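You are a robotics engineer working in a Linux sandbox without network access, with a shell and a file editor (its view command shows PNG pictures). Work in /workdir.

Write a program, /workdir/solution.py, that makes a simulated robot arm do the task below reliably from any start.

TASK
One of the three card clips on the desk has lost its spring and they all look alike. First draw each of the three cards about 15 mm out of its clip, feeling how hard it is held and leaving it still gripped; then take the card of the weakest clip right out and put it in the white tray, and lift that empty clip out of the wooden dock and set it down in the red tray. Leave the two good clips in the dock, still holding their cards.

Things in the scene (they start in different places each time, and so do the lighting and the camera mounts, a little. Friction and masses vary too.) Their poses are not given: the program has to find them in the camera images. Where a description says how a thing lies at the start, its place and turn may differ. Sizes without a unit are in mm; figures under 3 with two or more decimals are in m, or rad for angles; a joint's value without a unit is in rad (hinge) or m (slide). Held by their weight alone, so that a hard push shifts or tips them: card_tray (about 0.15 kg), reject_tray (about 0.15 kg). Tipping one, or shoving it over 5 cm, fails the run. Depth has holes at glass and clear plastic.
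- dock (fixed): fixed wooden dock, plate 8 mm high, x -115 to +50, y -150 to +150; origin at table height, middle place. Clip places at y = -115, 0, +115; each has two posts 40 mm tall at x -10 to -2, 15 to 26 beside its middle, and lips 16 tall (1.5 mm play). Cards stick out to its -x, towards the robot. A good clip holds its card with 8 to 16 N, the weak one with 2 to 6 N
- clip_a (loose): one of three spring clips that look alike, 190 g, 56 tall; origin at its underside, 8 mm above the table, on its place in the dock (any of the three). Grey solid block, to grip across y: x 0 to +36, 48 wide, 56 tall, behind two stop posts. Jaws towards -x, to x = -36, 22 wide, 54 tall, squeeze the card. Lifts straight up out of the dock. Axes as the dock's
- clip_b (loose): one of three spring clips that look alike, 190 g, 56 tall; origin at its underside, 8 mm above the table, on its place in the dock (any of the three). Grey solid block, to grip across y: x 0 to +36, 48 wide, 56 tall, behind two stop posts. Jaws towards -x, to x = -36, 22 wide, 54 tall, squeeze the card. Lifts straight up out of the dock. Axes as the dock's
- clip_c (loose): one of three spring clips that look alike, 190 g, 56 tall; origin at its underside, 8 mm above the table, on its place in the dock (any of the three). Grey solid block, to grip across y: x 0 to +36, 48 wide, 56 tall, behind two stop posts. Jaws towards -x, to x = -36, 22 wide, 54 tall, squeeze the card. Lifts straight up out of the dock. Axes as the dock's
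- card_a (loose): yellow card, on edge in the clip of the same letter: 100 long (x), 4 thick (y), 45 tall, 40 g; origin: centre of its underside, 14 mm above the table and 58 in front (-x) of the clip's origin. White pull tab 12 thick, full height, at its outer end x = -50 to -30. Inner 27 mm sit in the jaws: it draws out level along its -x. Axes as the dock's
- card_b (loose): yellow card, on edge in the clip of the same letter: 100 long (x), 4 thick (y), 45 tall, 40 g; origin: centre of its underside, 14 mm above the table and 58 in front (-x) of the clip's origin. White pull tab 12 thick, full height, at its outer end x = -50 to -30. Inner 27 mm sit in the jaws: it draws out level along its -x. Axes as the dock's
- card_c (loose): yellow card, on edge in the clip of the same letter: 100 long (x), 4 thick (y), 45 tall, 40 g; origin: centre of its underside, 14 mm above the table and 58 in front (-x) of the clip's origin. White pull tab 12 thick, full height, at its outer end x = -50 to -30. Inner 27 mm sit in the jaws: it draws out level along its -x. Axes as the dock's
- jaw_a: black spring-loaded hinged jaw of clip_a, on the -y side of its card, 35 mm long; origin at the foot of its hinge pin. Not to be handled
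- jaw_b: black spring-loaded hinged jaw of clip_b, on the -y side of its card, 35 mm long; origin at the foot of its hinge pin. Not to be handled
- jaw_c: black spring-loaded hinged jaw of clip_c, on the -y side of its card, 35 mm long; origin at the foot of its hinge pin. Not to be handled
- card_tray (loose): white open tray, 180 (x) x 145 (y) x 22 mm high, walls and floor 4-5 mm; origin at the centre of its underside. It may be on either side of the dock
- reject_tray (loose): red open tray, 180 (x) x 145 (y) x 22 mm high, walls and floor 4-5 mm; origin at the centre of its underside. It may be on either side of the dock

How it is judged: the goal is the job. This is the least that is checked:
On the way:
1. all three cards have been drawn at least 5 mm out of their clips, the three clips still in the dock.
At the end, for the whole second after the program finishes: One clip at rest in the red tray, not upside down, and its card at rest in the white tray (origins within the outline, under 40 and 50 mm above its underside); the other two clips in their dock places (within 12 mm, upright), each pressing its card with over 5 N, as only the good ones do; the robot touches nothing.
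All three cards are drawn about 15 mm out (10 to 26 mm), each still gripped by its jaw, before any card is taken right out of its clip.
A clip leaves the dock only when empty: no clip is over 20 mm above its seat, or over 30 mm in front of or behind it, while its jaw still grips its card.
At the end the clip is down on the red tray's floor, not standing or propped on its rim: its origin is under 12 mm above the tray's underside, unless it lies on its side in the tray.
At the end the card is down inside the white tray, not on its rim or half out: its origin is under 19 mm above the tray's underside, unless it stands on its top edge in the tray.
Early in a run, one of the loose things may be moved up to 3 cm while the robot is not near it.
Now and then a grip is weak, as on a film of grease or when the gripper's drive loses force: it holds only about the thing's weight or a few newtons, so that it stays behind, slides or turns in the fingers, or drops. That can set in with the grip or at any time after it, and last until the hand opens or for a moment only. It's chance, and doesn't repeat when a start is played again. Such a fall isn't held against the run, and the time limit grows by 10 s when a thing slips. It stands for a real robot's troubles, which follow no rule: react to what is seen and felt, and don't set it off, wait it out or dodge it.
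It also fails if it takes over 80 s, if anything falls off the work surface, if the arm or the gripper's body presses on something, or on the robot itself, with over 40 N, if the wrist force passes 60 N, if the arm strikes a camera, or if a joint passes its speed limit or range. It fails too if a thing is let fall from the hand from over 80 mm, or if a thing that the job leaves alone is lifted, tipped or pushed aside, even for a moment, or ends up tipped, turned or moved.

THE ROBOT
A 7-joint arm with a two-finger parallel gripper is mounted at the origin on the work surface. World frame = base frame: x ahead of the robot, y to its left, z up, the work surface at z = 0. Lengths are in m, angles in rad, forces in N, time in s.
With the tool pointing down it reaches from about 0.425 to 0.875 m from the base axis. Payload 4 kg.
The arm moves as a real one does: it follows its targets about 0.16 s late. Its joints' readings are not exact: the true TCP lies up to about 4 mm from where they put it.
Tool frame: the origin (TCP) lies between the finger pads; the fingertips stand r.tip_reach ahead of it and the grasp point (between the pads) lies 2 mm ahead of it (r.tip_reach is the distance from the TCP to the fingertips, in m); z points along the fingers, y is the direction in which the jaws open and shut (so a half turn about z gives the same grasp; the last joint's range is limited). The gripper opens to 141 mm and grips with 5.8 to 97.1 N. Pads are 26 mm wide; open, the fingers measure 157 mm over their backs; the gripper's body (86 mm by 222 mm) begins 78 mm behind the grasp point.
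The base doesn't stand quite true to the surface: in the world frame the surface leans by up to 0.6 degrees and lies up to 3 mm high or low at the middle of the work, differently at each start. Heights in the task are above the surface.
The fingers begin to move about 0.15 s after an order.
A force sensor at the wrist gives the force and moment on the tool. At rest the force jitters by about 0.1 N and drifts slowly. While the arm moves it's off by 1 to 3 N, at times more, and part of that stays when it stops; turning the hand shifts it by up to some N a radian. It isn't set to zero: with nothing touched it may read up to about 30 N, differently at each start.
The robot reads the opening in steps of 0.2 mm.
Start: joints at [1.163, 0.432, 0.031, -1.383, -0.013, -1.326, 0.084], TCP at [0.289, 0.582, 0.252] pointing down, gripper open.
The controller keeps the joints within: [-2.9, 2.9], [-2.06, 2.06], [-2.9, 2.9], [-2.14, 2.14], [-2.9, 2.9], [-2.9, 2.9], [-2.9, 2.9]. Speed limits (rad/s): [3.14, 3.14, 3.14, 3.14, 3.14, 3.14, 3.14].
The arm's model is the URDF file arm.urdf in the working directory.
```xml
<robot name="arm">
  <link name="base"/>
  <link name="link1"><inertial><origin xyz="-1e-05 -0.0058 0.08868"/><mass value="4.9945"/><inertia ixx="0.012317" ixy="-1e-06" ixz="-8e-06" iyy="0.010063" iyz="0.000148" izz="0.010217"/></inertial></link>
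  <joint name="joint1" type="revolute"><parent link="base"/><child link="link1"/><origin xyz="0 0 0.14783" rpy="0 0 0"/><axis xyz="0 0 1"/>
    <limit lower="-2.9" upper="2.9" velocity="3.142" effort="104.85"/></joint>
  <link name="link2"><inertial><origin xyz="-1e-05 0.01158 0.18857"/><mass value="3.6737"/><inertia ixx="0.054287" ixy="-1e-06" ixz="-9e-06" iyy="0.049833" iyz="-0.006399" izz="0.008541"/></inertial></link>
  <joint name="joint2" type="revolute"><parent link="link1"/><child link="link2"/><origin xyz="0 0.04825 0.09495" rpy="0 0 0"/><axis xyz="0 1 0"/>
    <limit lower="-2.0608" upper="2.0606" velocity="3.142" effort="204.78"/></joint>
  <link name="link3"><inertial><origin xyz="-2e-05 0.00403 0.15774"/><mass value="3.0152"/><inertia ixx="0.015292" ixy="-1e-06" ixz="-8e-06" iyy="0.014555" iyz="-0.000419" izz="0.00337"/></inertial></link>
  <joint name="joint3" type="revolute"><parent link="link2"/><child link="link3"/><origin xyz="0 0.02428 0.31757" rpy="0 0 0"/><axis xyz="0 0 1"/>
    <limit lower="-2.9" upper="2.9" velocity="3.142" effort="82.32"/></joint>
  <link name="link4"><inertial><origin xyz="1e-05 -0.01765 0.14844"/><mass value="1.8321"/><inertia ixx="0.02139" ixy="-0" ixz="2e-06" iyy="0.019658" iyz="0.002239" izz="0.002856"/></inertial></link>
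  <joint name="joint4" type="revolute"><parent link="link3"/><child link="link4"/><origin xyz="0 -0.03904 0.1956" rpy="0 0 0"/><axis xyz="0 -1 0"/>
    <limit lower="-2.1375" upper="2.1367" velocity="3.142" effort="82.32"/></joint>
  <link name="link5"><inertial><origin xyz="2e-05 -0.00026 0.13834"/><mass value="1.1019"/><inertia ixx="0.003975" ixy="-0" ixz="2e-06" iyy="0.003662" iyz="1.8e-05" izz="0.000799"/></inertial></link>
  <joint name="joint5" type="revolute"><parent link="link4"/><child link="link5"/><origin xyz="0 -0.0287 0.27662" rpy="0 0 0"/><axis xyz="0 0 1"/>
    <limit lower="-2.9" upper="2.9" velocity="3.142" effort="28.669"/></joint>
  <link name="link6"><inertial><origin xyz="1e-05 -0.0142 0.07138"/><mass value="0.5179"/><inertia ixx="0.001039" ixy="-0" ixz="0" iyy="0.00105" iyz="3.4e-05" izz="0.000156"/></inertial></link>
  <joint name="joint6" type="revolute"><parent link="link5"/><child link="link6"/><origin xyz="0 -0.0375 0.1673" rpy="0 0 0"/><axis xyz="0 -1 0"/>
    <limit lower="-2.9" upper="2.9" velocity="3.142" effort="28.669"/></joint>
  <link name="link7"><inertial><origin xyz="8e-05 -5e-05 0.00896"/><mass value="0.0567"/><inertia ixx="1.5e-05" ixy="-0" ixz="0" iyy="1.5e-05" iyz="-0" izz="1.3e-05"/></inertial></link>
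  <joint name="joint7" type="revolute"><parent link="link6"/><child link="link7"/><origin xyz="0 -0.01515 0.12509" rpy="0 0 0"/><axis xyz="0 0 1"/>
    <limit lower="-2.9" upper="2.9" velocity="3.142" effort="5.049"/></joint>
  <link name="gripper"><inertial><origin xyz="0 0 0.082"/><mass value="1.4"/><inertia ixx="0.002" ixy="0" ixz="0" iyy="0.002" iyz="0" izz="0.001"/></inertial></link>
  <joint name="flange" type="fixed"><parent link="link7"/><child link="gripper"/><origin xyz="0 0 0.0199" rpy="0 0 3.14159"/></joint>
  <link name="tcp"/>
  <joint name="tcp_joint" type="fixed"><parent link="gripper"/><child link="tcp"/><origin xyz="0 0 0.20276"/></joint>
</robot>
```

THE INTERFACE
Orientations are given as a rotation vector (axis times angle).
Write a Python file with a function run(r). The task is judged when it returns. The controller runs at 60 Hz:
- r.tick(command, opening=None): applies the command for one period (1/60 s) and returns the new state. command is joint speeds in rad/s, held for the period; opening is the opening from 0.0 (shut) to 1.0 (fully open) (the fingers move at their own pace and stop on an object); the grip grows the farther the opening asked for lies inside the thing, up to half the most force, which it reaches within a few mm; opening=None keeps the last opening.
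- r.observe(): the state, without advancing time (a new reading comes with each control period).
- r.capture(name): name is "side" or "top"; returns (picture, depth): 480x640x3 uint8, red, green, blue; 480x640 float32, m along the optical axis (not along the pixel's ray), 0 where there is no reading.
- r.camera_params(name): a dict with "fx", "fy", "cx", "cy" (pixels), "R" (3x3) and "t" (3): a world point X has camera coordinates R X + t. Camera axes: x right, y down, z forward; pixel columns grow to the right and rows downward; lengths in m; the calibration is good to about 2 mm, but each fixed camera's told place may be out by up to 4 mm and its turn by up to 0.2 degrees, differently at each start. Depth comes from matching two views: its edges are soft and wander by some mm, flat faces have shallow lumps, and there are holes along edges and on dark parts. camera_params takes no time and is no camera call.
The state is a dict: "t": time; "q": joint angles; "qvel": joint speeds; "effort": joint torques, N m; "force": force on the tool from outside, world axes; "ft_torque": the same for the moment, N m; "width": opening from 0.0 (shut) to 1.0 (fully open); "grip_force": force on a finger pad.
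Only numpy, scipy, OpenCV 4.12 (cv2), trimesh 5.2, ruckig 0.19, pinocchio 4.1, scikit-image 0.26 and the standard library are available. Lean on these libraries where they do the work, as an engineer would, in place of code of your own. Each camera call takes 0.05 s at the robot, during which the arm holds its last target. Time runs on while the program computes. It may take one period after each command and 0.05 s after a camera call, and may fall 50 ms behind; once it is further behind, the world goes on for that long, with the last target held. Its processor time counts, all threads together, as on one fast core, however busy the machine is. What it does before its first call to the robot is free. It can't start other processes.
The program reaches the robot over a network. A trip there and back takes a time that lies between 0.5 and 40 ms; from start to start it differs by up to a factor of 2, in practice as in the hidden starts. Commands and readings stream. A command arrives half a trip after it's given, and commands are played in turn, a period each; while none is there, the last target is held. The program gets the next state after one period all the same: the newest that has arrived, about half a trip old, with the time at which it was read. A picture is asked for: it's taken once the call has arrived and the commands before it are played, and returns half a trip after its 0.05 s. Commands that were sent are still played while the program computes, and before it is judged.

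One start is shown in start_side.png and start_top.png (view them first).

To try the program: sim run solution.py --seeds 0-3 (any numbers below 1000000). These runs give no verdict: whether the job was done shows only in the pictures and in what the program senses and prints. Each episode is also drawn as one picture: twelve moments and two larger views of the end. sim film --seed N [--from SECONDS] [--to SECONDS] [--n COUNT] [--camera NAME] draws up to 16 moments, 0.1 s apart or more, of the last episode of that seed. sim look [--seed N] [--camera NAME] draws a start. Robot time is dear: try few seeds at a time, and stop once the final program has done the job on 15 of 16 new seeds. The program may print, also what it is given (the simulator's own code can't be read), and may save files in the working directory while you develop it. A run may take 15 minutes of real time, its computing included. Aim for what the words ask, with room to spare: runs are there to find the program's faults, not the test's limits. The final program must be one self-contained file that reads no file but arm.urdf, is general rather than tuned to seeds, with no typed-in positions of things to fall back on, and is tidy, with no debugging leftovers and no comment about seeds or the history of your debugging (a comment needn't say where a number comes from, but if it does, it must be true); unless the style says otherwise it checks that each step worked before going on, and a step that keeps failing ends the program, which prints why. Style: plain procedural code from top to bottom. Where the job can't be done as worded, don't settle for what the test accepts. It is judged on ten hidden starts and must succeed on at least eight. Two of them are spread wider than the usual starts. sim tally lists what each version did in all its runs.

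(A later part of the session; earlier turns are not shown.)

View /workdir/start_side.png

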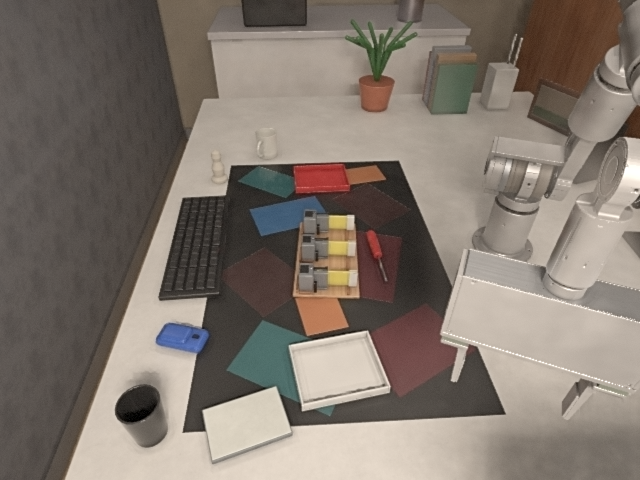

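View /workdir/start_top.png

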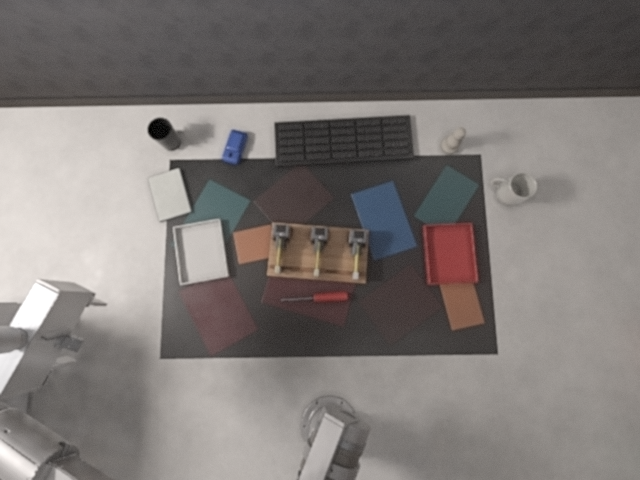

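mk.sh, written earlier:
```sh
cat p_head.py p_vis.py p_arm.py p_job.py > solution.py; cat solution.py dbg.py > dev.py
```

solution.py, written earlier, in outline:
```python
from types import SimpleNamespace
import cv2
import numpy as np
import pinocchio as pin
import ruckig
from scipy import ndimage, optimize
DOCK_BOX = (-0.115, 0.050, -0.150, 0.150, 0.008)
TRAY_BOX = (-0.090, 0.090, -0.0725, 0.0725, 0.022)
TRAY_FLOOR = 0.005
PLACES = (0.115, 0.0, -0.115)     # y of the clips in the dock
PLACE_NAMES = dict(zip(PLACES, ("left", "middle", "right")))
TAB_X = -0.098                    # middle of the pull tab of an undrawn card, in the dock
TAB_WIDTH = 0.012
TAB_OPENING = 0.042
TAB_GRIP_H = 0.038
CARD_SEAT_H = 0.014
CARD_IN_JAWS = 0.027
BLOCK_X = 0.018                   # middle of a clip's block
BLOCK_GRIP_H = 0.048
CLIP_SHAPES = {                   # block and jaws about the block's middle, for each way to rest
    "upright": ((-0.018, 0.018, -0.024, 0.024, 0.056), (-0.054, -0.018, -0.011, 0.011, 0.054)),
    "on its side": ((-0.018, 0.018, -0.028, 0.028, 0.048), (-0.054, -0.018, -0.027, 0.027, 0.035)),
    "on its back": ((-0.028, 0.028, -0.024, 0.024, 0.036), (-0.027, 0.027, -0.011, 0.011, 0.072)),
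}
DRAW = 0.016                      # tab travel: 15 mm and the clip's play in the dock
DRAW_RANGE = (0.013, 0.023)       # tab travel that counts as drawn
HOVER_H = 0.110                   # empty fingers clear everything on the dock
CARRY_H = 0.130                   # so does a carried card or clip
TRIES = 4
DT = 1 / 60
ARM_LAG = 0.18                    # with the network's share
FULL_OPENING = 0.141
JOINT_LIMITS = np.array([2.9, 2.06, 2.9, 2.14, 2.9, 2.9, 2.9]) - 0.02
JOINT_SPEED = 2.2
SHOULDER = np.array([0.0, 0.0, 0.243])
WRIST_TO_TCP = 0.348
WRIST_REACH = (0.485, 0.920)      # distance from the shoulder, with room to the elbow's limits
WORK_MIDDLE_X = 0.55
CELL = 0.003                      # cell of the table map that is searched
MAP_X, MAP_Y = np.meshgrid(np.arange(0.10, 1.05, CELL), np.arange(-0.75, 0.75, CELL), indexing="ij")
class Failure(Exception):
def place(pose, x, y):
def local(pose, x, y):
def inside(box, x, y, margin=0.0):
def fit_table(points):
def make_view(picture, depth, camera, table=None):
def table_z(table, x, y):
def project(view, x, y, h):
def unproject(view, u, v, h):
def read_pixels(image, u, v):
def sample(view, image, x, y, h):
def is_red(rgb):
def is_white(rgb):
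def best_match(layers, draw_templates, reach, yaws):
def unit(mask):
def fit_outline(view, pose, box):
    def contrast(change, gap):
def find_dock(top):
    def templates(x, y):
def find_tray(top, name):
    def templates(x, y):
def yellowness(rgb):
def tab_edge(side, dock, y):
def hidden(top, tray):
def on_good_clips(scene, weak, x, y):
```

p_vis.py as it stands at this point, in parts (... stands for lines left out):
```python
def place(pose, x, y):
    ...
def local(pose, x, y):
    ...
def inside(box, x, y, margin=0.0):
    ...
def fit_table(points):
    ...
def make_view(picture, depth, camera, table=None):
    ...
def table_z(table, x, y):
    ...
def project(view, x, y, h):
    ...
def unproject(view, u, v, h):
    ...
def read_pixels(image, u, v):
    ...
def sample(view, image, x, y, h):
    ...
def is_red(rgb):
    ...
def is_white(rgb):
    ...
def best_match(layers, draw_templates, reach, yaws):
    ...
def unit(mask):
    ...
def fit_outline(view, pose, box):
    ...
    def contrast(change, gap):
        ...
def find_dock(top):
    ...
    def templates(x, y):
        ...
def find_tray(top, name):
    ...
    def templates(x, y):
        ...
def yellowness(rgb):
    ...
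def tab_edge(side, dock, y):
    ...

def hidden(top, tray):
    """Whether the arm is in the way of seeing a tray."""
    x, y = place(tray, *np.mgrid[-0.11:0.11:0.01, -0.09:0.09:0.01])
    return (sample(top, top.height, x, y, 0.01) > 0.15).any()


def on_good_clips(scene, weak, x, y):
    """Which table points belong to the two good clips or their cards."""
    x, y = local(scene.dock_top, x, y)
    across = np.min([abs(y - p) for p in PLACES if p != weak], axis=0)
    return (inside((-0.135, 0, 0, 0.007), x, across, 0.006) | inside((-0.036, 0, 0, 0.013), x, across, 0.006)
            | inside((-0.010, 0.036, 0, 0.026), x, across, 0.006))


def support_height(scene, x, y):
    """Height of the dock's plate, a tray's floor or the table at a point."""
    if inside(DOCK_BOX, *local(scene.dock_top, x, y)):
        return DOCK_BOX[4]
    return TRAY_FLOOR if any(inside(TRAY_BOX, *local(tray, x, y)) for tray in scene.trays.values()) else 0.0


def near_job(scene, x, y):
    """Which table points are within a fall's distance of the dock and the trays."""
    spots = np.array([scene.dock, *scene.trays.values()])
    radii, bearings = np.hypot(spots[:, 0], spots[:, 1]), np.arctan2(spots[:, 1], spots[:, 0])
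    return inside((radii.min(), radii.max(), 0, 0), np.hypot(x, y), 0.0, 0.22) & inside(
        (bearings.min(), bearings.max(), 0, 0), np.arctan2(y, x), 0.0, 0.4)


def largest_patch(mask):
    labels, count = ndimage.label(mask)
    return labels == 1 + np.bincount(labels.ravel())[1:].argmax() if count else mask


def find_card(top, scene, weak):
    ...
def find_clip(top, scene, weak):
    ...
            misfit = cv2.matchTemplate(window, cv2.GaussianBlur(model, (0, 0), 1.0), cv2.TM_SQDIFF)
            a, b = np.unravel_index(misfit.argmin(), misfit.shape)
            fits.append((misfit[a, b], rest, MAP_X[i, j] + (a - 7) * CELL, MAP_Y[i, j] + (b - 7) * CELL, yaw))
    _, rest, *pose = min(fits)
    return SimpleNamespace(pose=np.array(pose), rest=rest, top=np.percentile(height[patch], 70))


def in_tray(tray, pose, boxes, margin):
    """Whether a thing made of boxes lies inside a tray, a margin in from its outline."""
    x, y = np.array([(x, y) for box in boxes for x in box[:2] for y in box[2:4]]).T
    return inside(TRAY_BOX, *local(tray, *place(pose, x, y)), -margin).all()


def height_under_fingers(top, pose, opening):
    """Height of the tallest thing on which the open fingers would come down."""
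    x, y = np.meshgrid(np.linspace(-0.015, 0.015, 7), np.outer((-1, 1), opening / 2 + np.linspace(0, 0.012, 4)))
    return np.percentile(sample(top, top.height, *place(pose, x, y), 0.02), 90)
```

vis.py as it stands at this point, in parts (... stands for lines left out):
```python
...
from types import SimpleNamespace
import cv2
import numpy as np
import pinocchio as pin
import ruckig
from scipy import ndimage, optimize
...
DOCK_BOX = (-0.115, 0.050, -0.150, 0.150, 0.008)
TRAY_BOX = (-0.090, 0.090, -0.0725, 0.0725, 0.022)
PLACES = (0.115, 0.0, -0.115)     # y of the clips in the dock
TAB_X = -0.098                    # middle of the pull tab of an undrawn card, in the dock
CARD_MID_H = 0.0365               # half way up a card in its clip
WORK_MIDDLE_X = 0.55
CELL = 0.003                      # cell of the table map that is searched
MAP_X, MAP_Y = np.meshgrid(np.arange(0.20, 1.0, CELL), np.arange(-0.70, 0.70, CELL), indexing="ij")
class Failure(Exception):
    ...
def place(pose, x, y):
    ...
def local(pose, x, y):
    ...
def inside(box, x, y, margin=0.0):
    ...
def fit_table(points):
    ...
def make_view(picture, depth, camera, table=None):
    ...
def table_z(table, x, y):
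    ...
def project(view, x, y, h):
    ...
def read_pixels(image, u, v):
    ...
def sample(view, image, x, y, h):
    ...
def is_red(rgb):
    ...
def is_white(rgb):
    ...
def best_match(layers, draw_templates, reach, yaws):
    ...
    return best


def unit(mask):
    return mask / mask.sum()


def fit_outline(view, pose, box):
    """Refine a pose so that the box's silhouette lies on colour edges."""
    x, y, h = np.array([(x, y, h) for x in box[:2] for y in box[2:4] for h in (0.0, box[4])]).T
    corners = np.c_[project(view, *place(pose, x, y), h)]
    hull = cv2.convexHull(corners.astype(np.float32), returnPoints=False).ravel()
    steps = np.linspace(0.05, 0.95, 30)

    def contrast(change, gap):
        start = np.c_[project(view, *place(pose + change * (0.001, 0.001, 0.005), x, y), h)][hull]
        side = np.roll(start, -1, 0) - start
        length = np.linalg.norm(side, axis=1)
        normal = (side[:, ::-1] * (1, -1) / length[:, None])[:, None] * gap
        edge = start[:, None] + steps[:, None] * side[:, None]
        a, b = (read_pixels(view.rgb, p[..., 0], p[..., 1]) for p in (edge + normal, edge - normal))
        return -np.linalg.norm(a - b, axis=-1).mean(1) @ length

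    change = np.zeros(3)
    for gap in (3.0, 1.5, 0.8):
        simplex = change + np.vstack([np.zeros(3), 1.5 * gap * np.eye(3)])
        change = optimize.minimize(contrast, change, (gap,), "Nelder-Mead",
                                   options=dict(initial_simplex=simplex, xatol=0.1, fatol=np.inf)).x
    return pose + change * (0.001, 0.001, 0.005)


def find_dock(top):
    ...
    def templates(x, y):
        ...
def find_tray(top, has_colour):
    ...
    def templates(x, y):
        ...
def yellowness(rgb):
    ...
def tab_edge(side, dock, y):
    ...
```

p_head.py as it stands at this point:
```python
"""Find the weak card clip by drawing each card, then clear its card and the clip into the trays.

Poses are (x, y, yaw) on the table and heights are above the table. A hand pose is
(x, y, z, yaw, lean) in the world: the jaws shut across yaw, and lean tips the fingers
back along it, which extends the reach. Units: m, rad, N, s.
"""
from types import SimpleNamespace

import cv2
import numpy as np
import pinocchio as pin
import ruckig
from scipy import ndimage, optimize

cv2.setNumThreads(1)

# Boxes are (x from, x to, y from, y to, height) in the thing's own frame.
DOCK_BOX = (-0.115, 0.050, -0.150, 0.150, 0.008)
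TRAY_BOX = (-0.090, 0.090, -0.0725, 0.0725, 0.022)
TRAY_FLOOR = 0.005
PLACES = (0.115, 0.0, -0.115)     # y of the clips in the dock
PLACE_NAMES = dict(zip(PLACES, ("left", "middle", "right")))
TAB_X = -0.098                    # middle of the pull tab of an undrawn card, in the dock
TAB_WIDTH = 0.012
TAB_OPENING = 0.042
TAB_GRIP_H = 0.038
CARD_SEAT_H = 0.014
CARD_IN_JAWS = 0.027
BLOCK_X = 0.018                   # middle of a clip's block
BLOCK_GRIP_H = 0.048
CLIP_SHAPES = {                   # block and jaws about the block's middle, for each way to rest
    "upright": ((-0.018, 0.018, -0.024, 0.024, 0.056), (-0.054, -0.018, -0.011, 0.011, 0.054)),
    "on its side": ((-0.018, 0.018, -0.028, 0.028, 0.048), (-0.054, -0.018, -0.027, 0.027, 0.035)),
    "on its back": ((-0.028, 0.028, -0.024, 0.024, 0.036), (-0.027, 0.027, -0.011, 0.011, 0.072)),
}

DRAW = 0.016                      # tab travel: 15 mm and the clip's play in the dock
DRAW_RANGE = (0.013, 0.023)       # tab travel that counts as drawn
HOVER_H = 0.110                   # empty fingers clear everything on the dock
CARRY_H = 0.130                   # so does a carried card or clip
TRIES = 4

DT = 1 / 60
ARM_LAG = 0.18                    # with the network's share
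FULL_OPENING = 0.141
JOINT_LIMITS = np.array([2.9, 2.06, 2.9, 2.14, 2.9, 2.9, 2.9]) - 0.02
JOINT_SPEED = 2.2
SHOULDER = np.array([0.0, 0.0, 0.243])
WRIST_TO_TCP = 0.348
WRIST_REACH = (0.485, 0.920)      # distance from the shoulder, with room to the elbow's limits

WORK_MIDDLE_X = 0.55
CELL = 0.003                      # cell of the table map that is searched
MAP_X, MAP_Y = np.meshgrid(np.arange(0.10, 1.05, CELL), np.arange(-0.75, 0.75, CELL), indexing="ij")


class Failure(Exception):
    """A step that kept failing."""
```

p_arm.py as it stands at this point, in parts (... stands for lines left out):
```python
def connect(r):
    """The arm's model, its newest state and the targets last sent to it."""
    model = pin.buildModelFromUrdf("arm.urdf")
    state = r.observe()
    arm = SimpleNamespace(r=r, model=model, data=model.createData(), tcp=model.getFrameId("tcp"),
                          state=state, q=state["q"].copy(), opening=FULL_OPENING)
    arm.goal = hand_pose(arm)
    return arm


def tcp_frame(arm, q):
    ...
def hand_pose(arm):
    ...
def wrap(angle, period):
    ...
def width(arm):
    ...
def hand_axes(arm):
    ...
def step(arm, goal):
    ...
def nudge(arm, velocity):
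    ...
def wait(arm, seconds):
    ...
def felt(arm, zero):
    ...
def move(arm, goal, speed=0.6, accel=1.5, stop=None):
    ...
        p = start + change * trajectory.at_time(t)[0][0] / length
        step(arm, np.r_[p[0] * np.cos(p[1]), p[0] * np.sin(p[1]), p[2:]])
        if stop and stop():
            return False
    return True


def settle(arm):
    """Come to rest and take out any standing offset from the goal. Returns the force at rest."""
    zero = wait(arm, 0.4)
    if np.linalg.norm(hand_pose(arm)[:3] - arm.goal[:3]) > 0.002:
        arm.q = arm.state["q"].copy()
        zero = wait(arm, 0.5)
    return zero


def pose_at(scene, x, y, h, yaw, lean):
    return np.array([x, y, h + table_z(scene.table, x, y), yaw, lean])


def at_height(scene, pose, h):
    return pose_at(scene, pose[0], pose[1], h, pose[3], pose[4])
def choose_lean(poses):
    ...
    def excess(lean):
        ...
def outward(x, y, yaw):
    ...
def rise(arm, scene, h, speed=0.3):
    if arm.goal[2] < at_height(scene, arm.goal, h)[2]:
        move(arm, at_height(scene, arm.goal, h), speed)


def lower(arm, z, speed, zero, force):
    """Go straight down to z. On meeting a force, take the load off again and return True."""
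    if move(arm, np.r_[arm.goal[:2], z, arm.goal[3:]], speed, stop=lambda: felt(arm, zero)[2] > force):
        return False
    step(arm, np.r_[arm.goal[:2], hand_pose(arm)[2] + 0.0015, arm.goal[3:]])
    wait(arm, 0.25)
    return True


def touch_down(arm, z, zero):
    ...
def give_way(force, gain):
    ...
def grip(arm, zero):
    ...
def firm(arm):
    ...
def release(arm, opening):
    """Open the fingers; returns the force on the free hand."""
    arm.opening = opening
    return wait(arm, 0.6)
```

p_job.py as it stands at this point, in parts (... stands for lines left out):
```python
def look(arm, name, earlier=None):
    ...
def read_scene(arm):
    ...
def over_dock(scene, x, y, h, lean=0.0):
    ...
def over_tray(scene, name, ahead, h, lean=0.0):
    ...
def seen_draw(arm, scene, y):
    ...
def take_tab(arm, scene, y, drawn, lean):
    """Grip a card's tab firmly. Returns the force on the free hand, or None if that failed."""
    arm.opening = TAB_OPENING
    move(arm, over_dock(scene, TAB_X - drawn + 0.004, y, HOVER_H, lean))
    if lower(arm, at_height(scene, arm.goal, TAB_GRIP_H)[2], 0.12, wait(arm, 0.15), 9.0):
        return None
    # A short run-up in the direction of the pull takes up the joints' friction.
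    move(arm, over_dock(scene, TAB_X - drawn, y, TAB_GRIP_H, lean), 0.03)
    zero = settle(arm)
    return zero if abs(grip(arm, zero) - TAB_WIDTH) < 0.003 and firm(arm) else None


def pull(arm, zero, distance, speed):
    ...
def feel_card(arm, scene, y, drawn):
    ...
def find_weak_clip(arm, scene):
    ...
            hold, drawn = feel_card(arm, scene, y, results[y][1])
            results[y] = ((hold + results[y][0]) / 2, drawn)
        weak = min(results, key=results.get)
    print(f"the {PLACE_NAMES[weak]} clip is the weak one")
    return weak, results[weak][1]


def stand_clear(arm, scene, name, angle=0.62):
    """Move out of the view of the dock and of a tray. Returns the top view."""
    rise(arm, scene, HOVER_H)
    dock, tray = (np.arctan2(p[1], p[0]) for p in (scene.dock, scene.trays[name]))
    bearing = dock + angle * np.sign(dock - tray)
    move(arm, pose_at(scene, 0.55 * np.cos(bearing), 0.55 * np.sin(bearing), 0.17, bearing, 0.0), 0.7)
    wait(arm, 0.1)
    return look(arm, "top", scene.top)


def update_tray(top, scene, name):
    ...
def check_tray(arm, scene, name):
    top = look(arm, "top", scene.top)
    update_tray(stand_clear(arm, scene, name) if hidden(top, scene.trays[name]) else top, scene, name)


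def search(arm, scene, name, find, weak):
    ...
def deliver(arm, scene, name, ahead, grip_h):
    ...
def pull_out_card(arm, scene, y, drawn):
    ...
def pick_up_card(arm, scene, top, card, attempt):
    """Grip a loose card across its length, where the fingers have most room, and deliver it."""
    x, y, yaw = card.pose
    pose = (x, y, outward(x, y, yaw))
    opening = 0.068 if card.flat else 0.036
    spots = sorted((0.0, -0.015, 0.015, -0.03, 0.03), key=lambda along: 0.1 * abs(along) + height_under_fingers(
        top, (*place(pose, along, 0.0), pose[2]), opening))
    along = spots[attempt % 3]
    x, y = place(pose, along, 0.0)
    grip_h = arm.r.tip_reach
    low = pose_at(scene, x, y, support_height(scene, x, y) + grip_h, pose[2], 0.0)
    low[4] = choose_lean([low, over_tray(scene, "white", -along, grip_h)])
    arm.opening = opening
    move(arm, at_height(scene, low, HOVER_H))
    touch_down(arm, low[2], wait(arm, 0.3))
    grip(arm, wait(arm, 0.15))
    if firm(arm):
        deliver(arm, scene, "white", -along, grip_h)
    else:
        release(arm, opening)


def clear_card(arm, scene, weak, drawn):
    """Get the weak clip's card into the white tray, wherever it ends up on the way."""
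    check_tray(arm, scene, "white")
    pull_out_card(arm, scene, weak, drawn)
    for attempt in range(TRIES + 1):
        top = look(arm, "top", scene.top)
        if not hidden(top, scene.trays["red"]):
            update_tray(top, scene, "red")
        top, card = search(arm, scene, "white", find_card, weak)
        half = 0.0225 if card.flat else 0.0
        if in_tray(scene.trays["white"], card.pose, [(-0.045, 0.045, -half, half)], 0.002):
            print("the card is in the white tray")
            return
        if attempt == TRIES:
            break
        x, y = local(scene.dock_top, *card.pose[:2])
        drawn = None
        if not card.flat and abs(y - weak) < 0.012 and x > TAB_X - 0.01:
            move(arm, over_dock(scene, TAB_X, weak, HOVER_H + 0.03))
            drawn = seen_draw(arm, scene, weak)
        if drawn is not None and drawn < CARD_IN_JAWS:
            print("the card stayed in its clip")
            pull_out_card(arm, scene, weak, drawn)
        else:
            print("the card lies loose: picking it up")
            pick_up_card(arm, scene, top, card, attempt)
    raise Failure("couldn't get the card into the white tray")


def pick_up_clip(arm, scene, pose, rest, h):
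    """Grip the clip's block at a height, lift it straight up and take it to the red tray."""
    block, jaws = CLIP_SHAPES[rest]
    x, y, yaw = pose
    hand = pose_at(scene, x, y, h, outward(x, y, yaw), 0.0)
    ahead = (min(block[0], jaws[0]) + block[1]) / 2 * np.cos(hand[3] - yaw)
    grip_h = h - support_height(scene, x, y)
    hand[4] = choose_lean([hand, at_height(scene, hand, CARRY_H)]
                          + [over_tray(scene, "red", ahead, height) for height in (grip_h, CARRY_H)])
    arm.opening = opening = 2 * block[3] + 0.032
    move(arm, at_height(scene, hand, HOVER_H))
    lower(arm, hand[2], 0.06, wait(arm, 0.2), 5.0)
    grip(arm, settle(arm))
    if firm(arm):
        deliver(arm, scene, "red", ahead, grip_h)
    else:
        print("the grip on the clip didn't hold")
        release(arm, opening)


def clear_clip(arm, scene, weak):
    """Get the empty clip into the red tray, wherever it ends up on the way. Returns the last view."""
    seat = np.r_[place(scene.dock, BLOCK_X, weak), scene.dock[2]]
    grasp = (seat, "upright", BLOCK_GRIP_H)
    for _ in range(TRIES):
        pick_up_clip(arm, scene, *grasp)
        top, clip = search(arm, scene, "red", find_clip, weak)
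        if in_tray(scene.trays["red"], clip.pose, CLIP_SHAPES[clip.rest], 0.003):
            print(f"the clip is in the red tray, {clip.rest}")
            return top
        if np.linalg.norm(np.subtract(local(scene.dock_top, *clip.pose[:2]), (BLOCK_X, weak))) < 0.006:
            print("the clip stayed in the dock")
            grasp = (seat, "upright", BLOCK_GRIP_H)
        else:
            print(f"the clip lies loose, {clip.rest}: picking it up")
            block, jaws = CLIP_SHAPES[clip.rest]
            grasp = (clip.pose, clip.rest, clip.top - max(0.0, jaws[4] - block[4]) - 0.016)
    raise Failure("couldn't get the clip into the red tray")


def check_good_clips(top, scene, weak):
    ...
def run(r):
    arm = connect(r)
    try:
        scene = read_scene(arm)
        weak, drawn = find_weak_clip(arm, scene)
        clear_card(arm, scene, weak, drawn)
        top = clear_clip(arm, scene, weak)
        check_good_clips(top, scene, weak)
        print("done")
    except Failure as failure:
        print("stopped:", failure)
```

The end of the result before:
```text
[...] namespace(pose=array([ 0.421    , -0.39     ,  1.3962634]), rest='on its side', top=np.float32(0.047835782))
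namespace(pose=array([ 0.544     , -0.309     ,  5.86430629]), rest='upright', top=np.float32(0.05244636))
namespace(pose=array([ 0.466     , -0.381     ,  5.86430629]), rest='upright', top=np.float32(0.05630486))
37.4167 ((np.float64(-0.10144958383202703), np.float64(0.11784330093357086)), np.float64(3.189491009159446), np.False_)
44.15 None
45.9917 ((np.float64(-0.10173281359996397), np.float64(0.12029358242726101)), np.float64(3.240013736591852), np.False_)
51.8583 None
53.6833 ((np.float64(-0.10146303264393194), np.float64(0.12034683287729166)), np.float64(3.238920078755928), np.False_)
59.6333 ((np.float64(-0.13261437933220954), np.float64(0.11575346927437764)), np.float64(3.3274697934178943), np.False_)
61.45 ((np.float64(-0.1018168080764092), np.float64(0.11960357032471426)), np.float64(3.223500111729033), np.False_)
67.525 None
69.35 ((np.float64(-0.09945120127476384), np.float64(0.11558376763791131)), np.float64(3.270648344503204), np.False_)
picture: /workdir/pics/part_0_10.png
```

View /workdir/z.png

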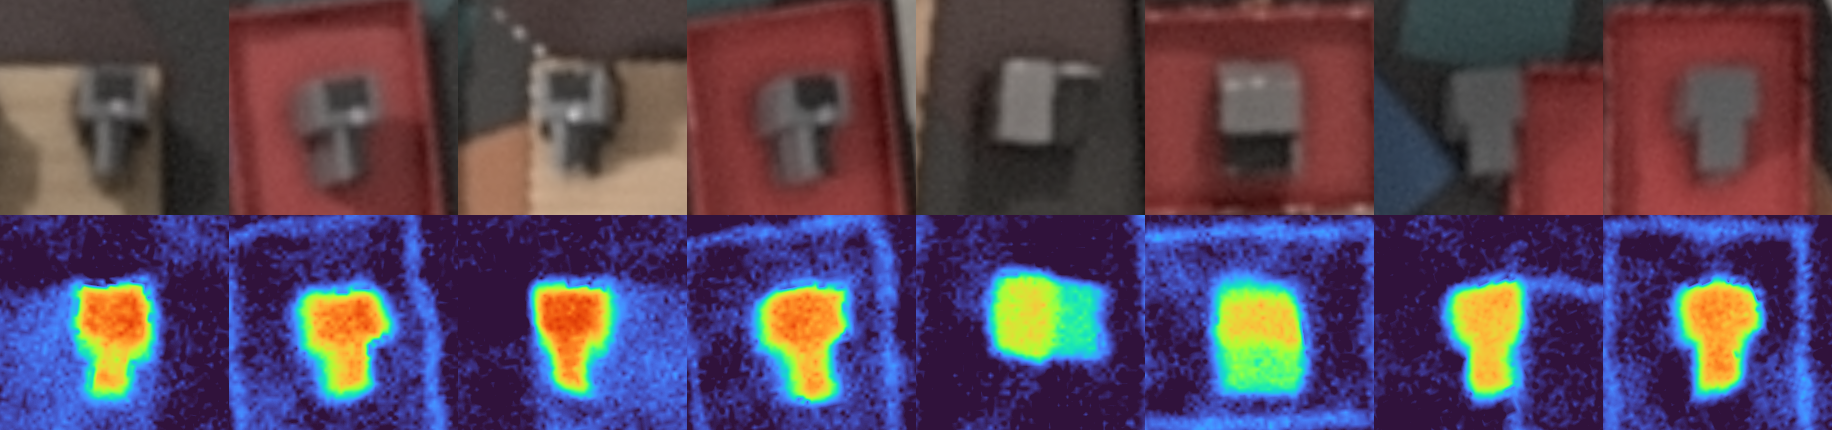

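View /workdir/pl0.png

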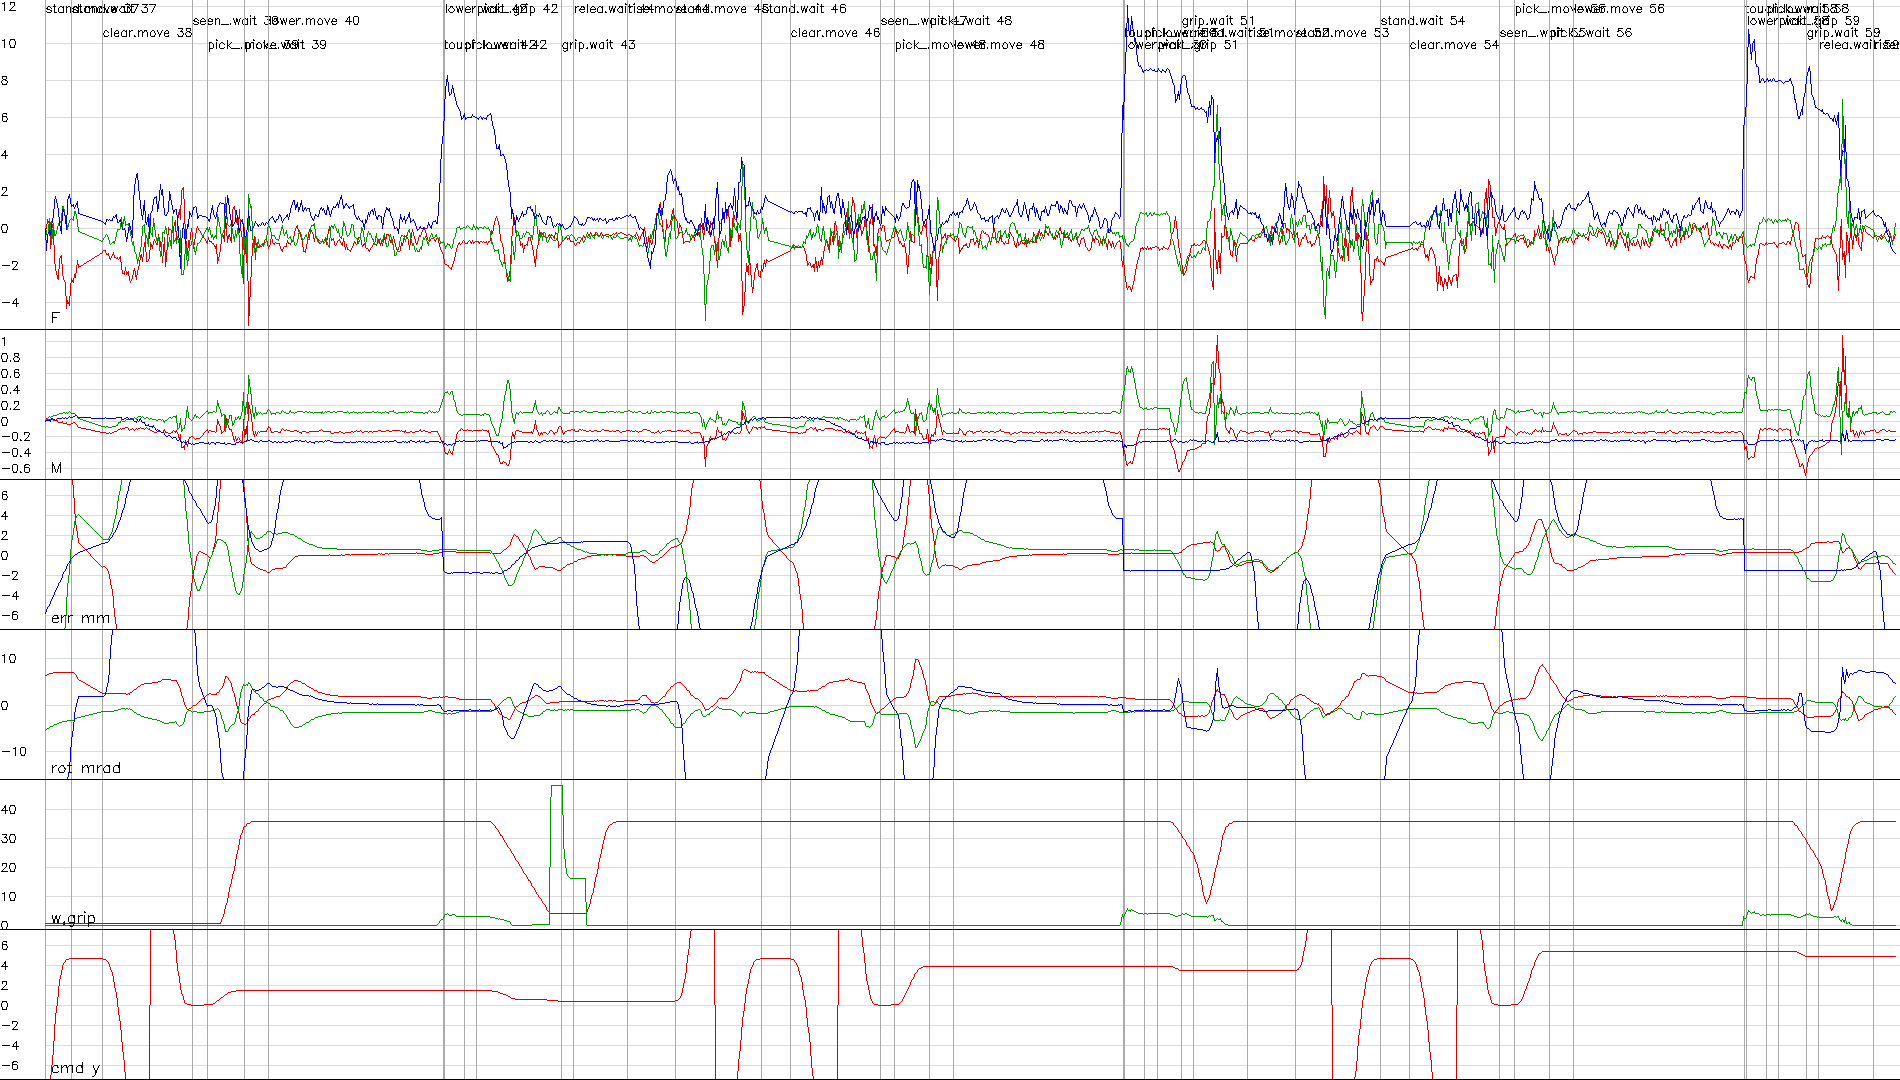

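```bash
cd /workdir; python - <<'E'
s=open('p_vis.py').read()
a=s.index('def on_good_clips'); b=s.index('def support_height')
s=s[:a]+'''def box_pixels(view, pose, box):
    """Pixels of the eight corners of a box that stands on the table."""
    x, y, h = np.array([(x, y, h) for x in box[:2] for y in box[2:4] for h in (0.0, box[4])]).T
    return np.c_[project(view, *place(pose, x, y), h)]


def good_clip_pixels(top, scene, weak):
    """Mask of the pixels that the two good clips and their cards may cover."""
    mask = np.zeros(top.height.shape, np.uint8)
    for y in set(PLACES) - {weak}:
        seat = (*place(scene.dock_top, 0.0, y), scene.dock_top[2])
        for box in GOOD_CLIP_BOXES:
            cv2.fillConvexPoly(mask, cv2.convexHull(np.round(box_pixels(top, seat, box)).astype(np.int32)), 1)
    return mask


def height_map(top, x, y):
    """Heights straight above table points, free of the camera's perspective."""
    height = np.zeros(x.shape, np.float32)
    for level in np.arange(0.0, 0.09, 0.008):
        seen = sample(top, top.height, x, y, level)
        height = np.where(abs(seen - level) < 0.007, np.maximum(height, seen), height)
    return height


'''+s[b:]
# box_pixels goes before fit_outline
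a=s.index('def box_pixels'); b=s.index('def good_clip_pixels'); bp=s[a:b]; s=s[:a]+s[b:]
s=s.replace('def fit_outline',bp+'def fit_outline')
s=s.replace('''    x, y, h = np.array([(x, y, h) for x in box[:2] for y in box[2:4] for h in (0.0, box[4])]).T
    corners = np.c_[project(view, *place(pose, x, y), h)]
    hull = cv2.convexHull(corners.astype(np.float32), returnPoints=False).ravel()
''','''    hull = cv2.convexHull(box_pixels(view, pose, box).astype(np.float32), returnPoints=False).ravel()
    scale = np.array([0.001, 0.001, 0.005])
''').replace("np.c_[project(view, *place(pose + change * (0.001, 0.001, 0.005), x, y), h)][hull]","box_pixels(view, pose + change * scale, box)[hull]").replace("change * (0.001, 0.001, 0.005)","change * scale")
a=s.index('def largest_patch'); b=s.index('def in_tray')
s=s[:a]+'''def strongest_patch(mask, weight):
    labels, count = ndimage.label(mask)
    return labels == 1 + ndimage.sum_labels(weight, labels, np.arange(1, count + 1)).argmax() if count else mask


def card_tint(view):
    """High on a card's yellow, about zero on wood and white, low on red and orange."""
    rgb = cv2.blur(view.rgb, (2, 2))
    return (2 * rgb[..., 1] - rgb[..., 0] - rgb[..., 2]) / (rgb.max(-1) + 20)


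def find_card(top, scene, weak):
    """Pose of the yellow part of the weak clip's card and whether it lies flat, or None."""
    tint = card_tint(top)
    strength = cv2.morphologyEx(np.maximum(tint, -0.08), cv2.MORPH_TOPHAT, np.ones((29, 29)))
    # On edge it's too thin to show its full colour, but then it stands above the table.
    needed = np.where(cv2.dilate(top.height, np.ones((3, 3))) > 0.022, 0.045, 0.08)
    mask = (strength > needed) & (tint > -0.02) & (yellowness(cv2.blur(top.rgb, (2, 2))) > 0.12)
    mask &= (top.height < 0.11) & (cv2.dilate(good_clip_pixels(top, scene, weak), np.ones((7, 7))) == 0)
    v, u = np.nonzero(mask)
    mask[v, u] = near_job(scene, *unproject(top, u, v, 0.01))
    v, u = np.nonzero(strongest_patch(mask, strength))
    if len(u) < 25:
        return None
    h = np.percentile(top.height[v, u], 70)
    points = np.c_[unproject(top, u, v, h)]
    spread, axes = np.linalg.eigh(np.cov(points.T))
    breadth, length = np.sqrt(12 * spread)
    if not 0.035 < length < 0.115:
        return None
    pose = np.r_[points.mean(0), np.arctan2(axes[1, 1], axes[0, 1])]
    return SimpleNamespace(pose=pose, flat=breadth > 0.032 or h < 0.015)


def find_clip(top, scene, weak):
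    """Pose of the block of the weak clip, the way it rests and its height, or None."""
    height, at_start = (sample(view, view.height, MAP_X, MAP_Y, 0.05) for view in (top, scene.top))
    clutter = (at_start > 0.03) & ~inside(DOCK_BOX, *local(scene.dock_top, MAP_X, MAP_Y), 0.02)
    other = cv2.dilate((clutter | (height > 0.11)).astype(np.uint8), np.ones((7, 7))) > 0
    other |= sample(top, good_clip_pixels(top, scene, weak), MAP_X, MAP_Y, 0.05) > 0
    tall = (height > 0.028) & ~other & near_job(scene, MAP_X, MAP_Y)
    patch = strongest_patch(ndimage.binary_opening(tall, np.ones((5, 5))), height)
    if patch.sum() * CELL ** 2 < 0.0012:
        return None
    i, j = np.round(ndimage.center_of_mass(patch)).astype(int)
    window = np.s_[i - 28:i + 29, j - 28:j + 29]
    shape = height_map(top, MAP_X[window], MAP_Y[window]) - support_height(scene, MAP_X[i, j], MAP_Y[i, j])
    shape = (np.maximum(shape, 0) * ndimage.binary_dilation(patch[window], iterations=4)).astype(np.float32)
    gx, gy = np.mgrid[-21:22, -21:22] * CELL
    fits = []
    for rest, boxes in CLIP_SHAPES.items():
        for yaw in np.radians(np.arange(0, 360, 8)):
            x, y = local((0, 0, yaw), gx, gy)
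            model = np.max([inside(box, x, y, 0.001) * box[4] for box in boxes], axis=0).astype(np.float32)
            match = cv2.matchTemplate(shape, cv2.GaussianBlur(model, (0, 0), 1.0), cv2.TM_CCORR_NORMED)
            a, b = np.unravel_index(match.argmax(), match.shape)
            fits.append((match[a, b], rest, MAP_X[i + a - 7, j], MAP_Y[i, j + b - 7], yaw))
    _, rest, *pose = max(fits)
    if DEBUG: print([round(float(max(f[0] for f in fits if f[1]==k)),3) for k in CLIP_SHAPES])
    return SimpleNamespace(pose=np.array(pose), rest=rest, top=np.percentile(height[patch], 70))


def shows_top_mark(top, clip):
    """Whether the dark square on the top of a standing clip's block faces up."""
    x, y = np.mgrid[-0.016:0.0161:0.002, -0.022:0.0221:0.002]
    grey = sample(top, top.rgb, *place(clip.pose, x, y), clip.top).mean(-1)
    middle = (abs(x) < 0.009) & (abs(y) < 0.011)
    if DEBUG: print('mark',np.percentile(grey[middle], 20)/ np.percentile(grey, 80))
    return np.percentile(grey[middle], 20) < 0.8 * np.percentile(grey, 80)


'''+s[b:]
s=s.replace("np.percentile(sample(top, top.height, *place(pose, x, y), 0.02), 90)","np.percentile(height_map(top, *place(pose, x, y)), 90)")
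open('p_vis.py','w').write(s)

s=open('p_head.py').read()
s=s.replace("CLIP_SHAPES =",'''GOOD_CLIP_BOXES = ((-0.133, 0.0, -0.006, 0.006, 0.060), (-0.038, 0.0, -0.013, 0.013, 0.062),
                   (-0.010, 0.038, -0.026, 0.026, 0.064))     # drawn card, jaws and block, about the seat
CLIP_SHAPES =''').replace("CARRY_H = 0.130","CARRY_H = 0.122").replace("TRIES = 4","TRIES = 4\nDEBUG = False")
open('p_head.py','w').write(s)

s=open('p_arm.py').read()
a=s.index('def settle'); b=s.index('def pose_at')
s=s[:a]+'''def settle(arm):
    """Come to rest; returns the force. The first time, also match the joint targets to the readings."""
    if not arm.matched:
        wait(arm, 0.7)
        arm.q, arm.matched = arm.state["q"].copy(), True
    return wait(arm, 0.4)


'''+s[b:]
s=s.replace("opening=FULL_OPENING)","opening=FULL_OPENING, matched=False)").replace("[2] + 0.0015","[2] + 0.001")
a=s.index('def grip('); b=s.index('def firm')
s=s[:a]+'''def shut(arm, zero):
    """Shut the fingers, letting the thing between them centre the hand."""
    widths = []
    while len(widths) < 24 or widths[-12] - widths[-1] > 0.0005:
        arm.opening = max(0.0, arm.opening - 0.06 * DT)
        nudge(arm, (0.0, give_way(felt(arm, zero)[1], 0.002), 0.0))
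        widths.append(width(arm))
    arm.opening = 0.0
    wait(arm, 0.2)


def grip(arm, zero):
    """Grip, and grip afresh if the fingers press only weakly. Returns whether the grip is firm."""
    shut(arm, zero)
    for _ in range(2):
        if width(arm) > 0.002 and not firm(arm):
            print("weak grip: gripping afresh")
            release(arm, width(arm) + 0.012)
            shut(arm, zero)
    return firm(arm)


'''+s[b:]
s=s.replace("return wait(arm, 0.6)","return wait(arm, 0.55)").replace("move(arm, at_height(scene, arm.goal, h), speed)","move(arm, at_height(scene, arm.goal, h), speed, 8 * speed)")
open('p_arm.py','w').write(s)

s=open('p_job.py').read()
s=s.replace("return zero if abs(grip(arm, zero) - TAB_WIDTH) < 0.003 and firm(arm) else None","return zero if grip(arm, zero) and abs(width(arm) - TAB_WIDTH) < 0.003 else None")
s=s.replace("0.068 if card.flat else 0.036","0.070 if card.flat else 0.046").replace("    grip_h = arm.r.tip_reach\n","    grip_h = arm.r.tip_reach if card.flat else 0.030\n")
s=s.replace('''    touch_down(arm, low[2], wait(arm, 0.3))
    grip(arm, wait(arm, 0.15))
    if firm(arm):''','''    if card.flat:
        touch_down(arm, low[2], wait(arm, 0.3))
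    else:
        lower(arm, low[2], 0.05, wait(arm, 0.3), 4.0)
    if grip(arm, wait(arm, 0.2)):''')
s=s.replace('''    grip(arm, settle(arm))
    if firm(arm):''','''    if grip(arm, settle(arm)):''')
s=s.replace('''            print(f"the clip is in the red tray, {clip.rest}")
''','''            if clip.rest == "upright" and not shows_top_mark(top, clip):
                raise Failure("the clip is in the red tray but seems upside down, and can't be turned over")
            print(f"the clip is in the red tray, {clip.rest}")
''')
s=s.replace('''        if not card.flat and abs(y - weak) < 0.012 and x > TAB_X - 0.01:''','''        if not card.flat and abs(y - weak) < 0.012 and x > TAB_X + 0.01:''')
open('p_job.py','w').write(s)
E
sh mk.sh; cat > t7.py <<'E'
from solution import *; import solution,pickle,glob,sys
solution.DEBUG=True
np.set_printoptions(precision=3,suppress=True,linewidth=200)
W=dict(zip('7724549 7726924 7735440 7736318 8085721 8068638 8048452 8046422 8163528 8174630 8170775 8167306'.split(),[0,-1,1,1,0,1,-1,1,0,1,0,1]))
out=[]
for k,w in W.items():
    dock,L,V,sc=pickle.load(open(glob.glob('data/r_*%s.pkl'%k)[0],'rb')); w*=.115
    T=np.array([l['t'] for l in L]); print('--',k)
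    for n,t,v in V: v.rgb=v.rgb.astype(np.float32)
    for n,t,v in V:
        st=L[min(np.searchsorted(T,t),len(L)-1)]['stack']
        if n!='top' or t<10 or not('stand_clear' in st or 'survey' in st): continue
        im=v.rgb.astype(np.uint8)[...,::-1].copy()
        if 'clear_clip' not in st:
            c=find_card(v,sc,w)
            if c:
                u,vv=project(v,*place(c.pose,np.array([-.04,.04]),0),.025); 
                for p in zip(u,vv): cv2.circle(im,np.round(p).astype(int),2,(255,0,0) if c.flat else (0,255,0),-1)
            else: cv2.putText(im,'None',(160,200),0,.6,(0,0,255),2)
            out.append(im[180:310,160:480])
        if 'clear_card' not in st:
            c=find_clip(v,sc,w); print(t,c); c and shows_top_mark(v,c)
out+=[out[0]*0]*(-len(out)%6)
cv2.imwrite('z.png',np.vstack([np.hstack(out[i:i+6]) for i in range(0,len(out),6)]))
E
python t7.py
```

View /workdir/z.png

```text
-- 7724549
[0.949, 0.887, 0.878]
25.275 namespace(pose=array([ 0.646, -0.114,  6.004]), rest='upright', top=np.float32(0.05856126))
mark 0.49496725
[0.961, 0.907, 0.88]
31.9 namespace(pose=array([ 0.643, -0.114,  6.004]), rest='upright', top=np.float32(0.059115257))
mark 0.49777576
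[0.937, 0.917, 0.859]
33.875 namespace(pose=array([ 0.643, -0.114,  6.004]), rest='upright', top=np.float32(0.058619797))
mark 0.49769494
[0.942, 0.891, 0.879]
46.0667 namespace(pose=array([ 0.46 , -0.42 ,  6.144]), rest='upright', top=np.float32(0.057385553))
mark 0.45964566
-- 7726924
[0.945, 0.91, 0.88]
25.0 namespace(pose=array([ 0.565, -0.222,  5.864]), rest='upright', top=np.float32(0.058292888))
mark 0.5258488
[0.96, 0.913, 0.887]
39.1 namespace(pose=array([ 0.568, -0.225,  5.864]), rest='upright', top=np.float32(0.05899797))
mark 0.5396661
[0.956, 0.895, 0.896]
41.0667 namespace(pose=array([ 0.565, -0.222,  5.864]), rest='upright', top=np.float32(0.05876349))
mark 0.5137045
[0.943, 0.895, 0.86]
52.8833 namespace(pose=array([ 0.619, -0.396,  6.144]), rest='upright', top=np.float32(0.05614645))
mark 0.50586396
-- 7735440
[0.958, 0.905, 0.895]
25.45 namespace(pose=array([ 0.667, -0.009,  5.864]), rest='upright', top=np.float32(0.060941286))
mark 0.4945718
[0.963, 0.912, 0.897]
39.775 namespace(pose=array([ 0.664, -0.012,  5.585]), rest='upright', top=np.float32(0.05949423))
mark 0.51990706
[0.953, 0.92, 0.897]
41.7417 namespace(pose=array([ 0.667, -0.012,  5.725]), rest='upright', top=np.float32(0.06049842))
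mark 0.5186772
[0.951, 0.912, 0.883]
54.0417 namespace(pose=array([ 0.583, -0.408,  0.   ]), rest='upright', top=np.float32(0.056536537))
mark 0.48451474
-- 7736318
[0.966, 0.915, 0.887]
30.075 namespace(pose=array([0.577, 0.039, 0.14 ]), rest='upright', top=np.float32(0.05991789))
mark 0.5376184
[0.962, 0.911, 0.911]
43.7667 namespace(pose=array([0.577, 0.036, 0.   ]), rest='upright', top=np.float32(0.06019131))
mark 0.54649794
[0.964, 0.916, 0.898]
45.725 namespace(pose=array([0.577, 0.036, 0.   ]), rest='upright', top=np.float32(0.061104834))
mark 0.54487044
[0.936, 0.899, 0.875]
57.7083 namespace(pose=array([ 0.574, -0.381,  0.   ]), rest='upright', top=np.float32(0.055813037))
mark 0.42779157
-- 8085721
-- 8068638
[0.967, 0.906, 0.898]
47.5083 namespace(pose=array([0.625, 0.234, 6.144]), rest='upright', top=np.float32(0.059317626))
mark 0.5865794
[0.957, 0.884, 0.888]
60.55 namespace(pose=array([ 0.529, -0.225,  0.   ]), rest='upright', top=np.float32(0.056648135))
mark 0.5435111
-- 8048452
[0.948, 0.903, 0.876]
49.9167 namespace(pose=array([ 0.556, -0.342,  0.14 ]), rest='upright', top=np.float32(0.05698385))
mark 0.56919134
-- 8046422
[0.963, 0.918, 0.886]
48.6917 namespace(pose=array([0.415, 0.279, 0.14 ]), rest='upright', top=np.float32(0.0586141))
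mark 0.5327061
-- 8163528
[0.958, 0.911, 0.877]
58.1 namespace(pose=array([ 0.547, -0.312,  5.864]), rest='upright', top=np.float32(0.052406654))
mark 0.95736814
[0.953, 0.896, 0.88]
70.9 namespace(pose=array([ 0.469, -0.384,  5.864]), rest='upright', top=np.float32(0.05612447))
mark 0.9749734
-- 8174630
[0.967, 0.917, 0.916]
61.5917 namespace(pose=array([0.589, 0.174, 6.144]), rest='upright', top=np.float32(0.061076783))
mark 0.4405187
[0.94, 0.904, 0.856]
75.8083 namespace(pose=array([ 0.514, -0.408,  0.   ]), rest='upright', top=np.float32(0.05761349))
mark 0.4391319
-- 8170775
[0.888, 0.911, 0.944]
58.0583 namespace(pose=array([0.697, 0.024, 4.747]), rest='on its back', top=np.float32(0.045801155))
mark 0.96970654
[0.888, 0.979, 0.873]
73.125 namespace(pose=array([ 0.421, -0.396,  1.396]), rest='on its side', top=np.float32(0.047407262))
mark 0.9560649
-- 8167306
```

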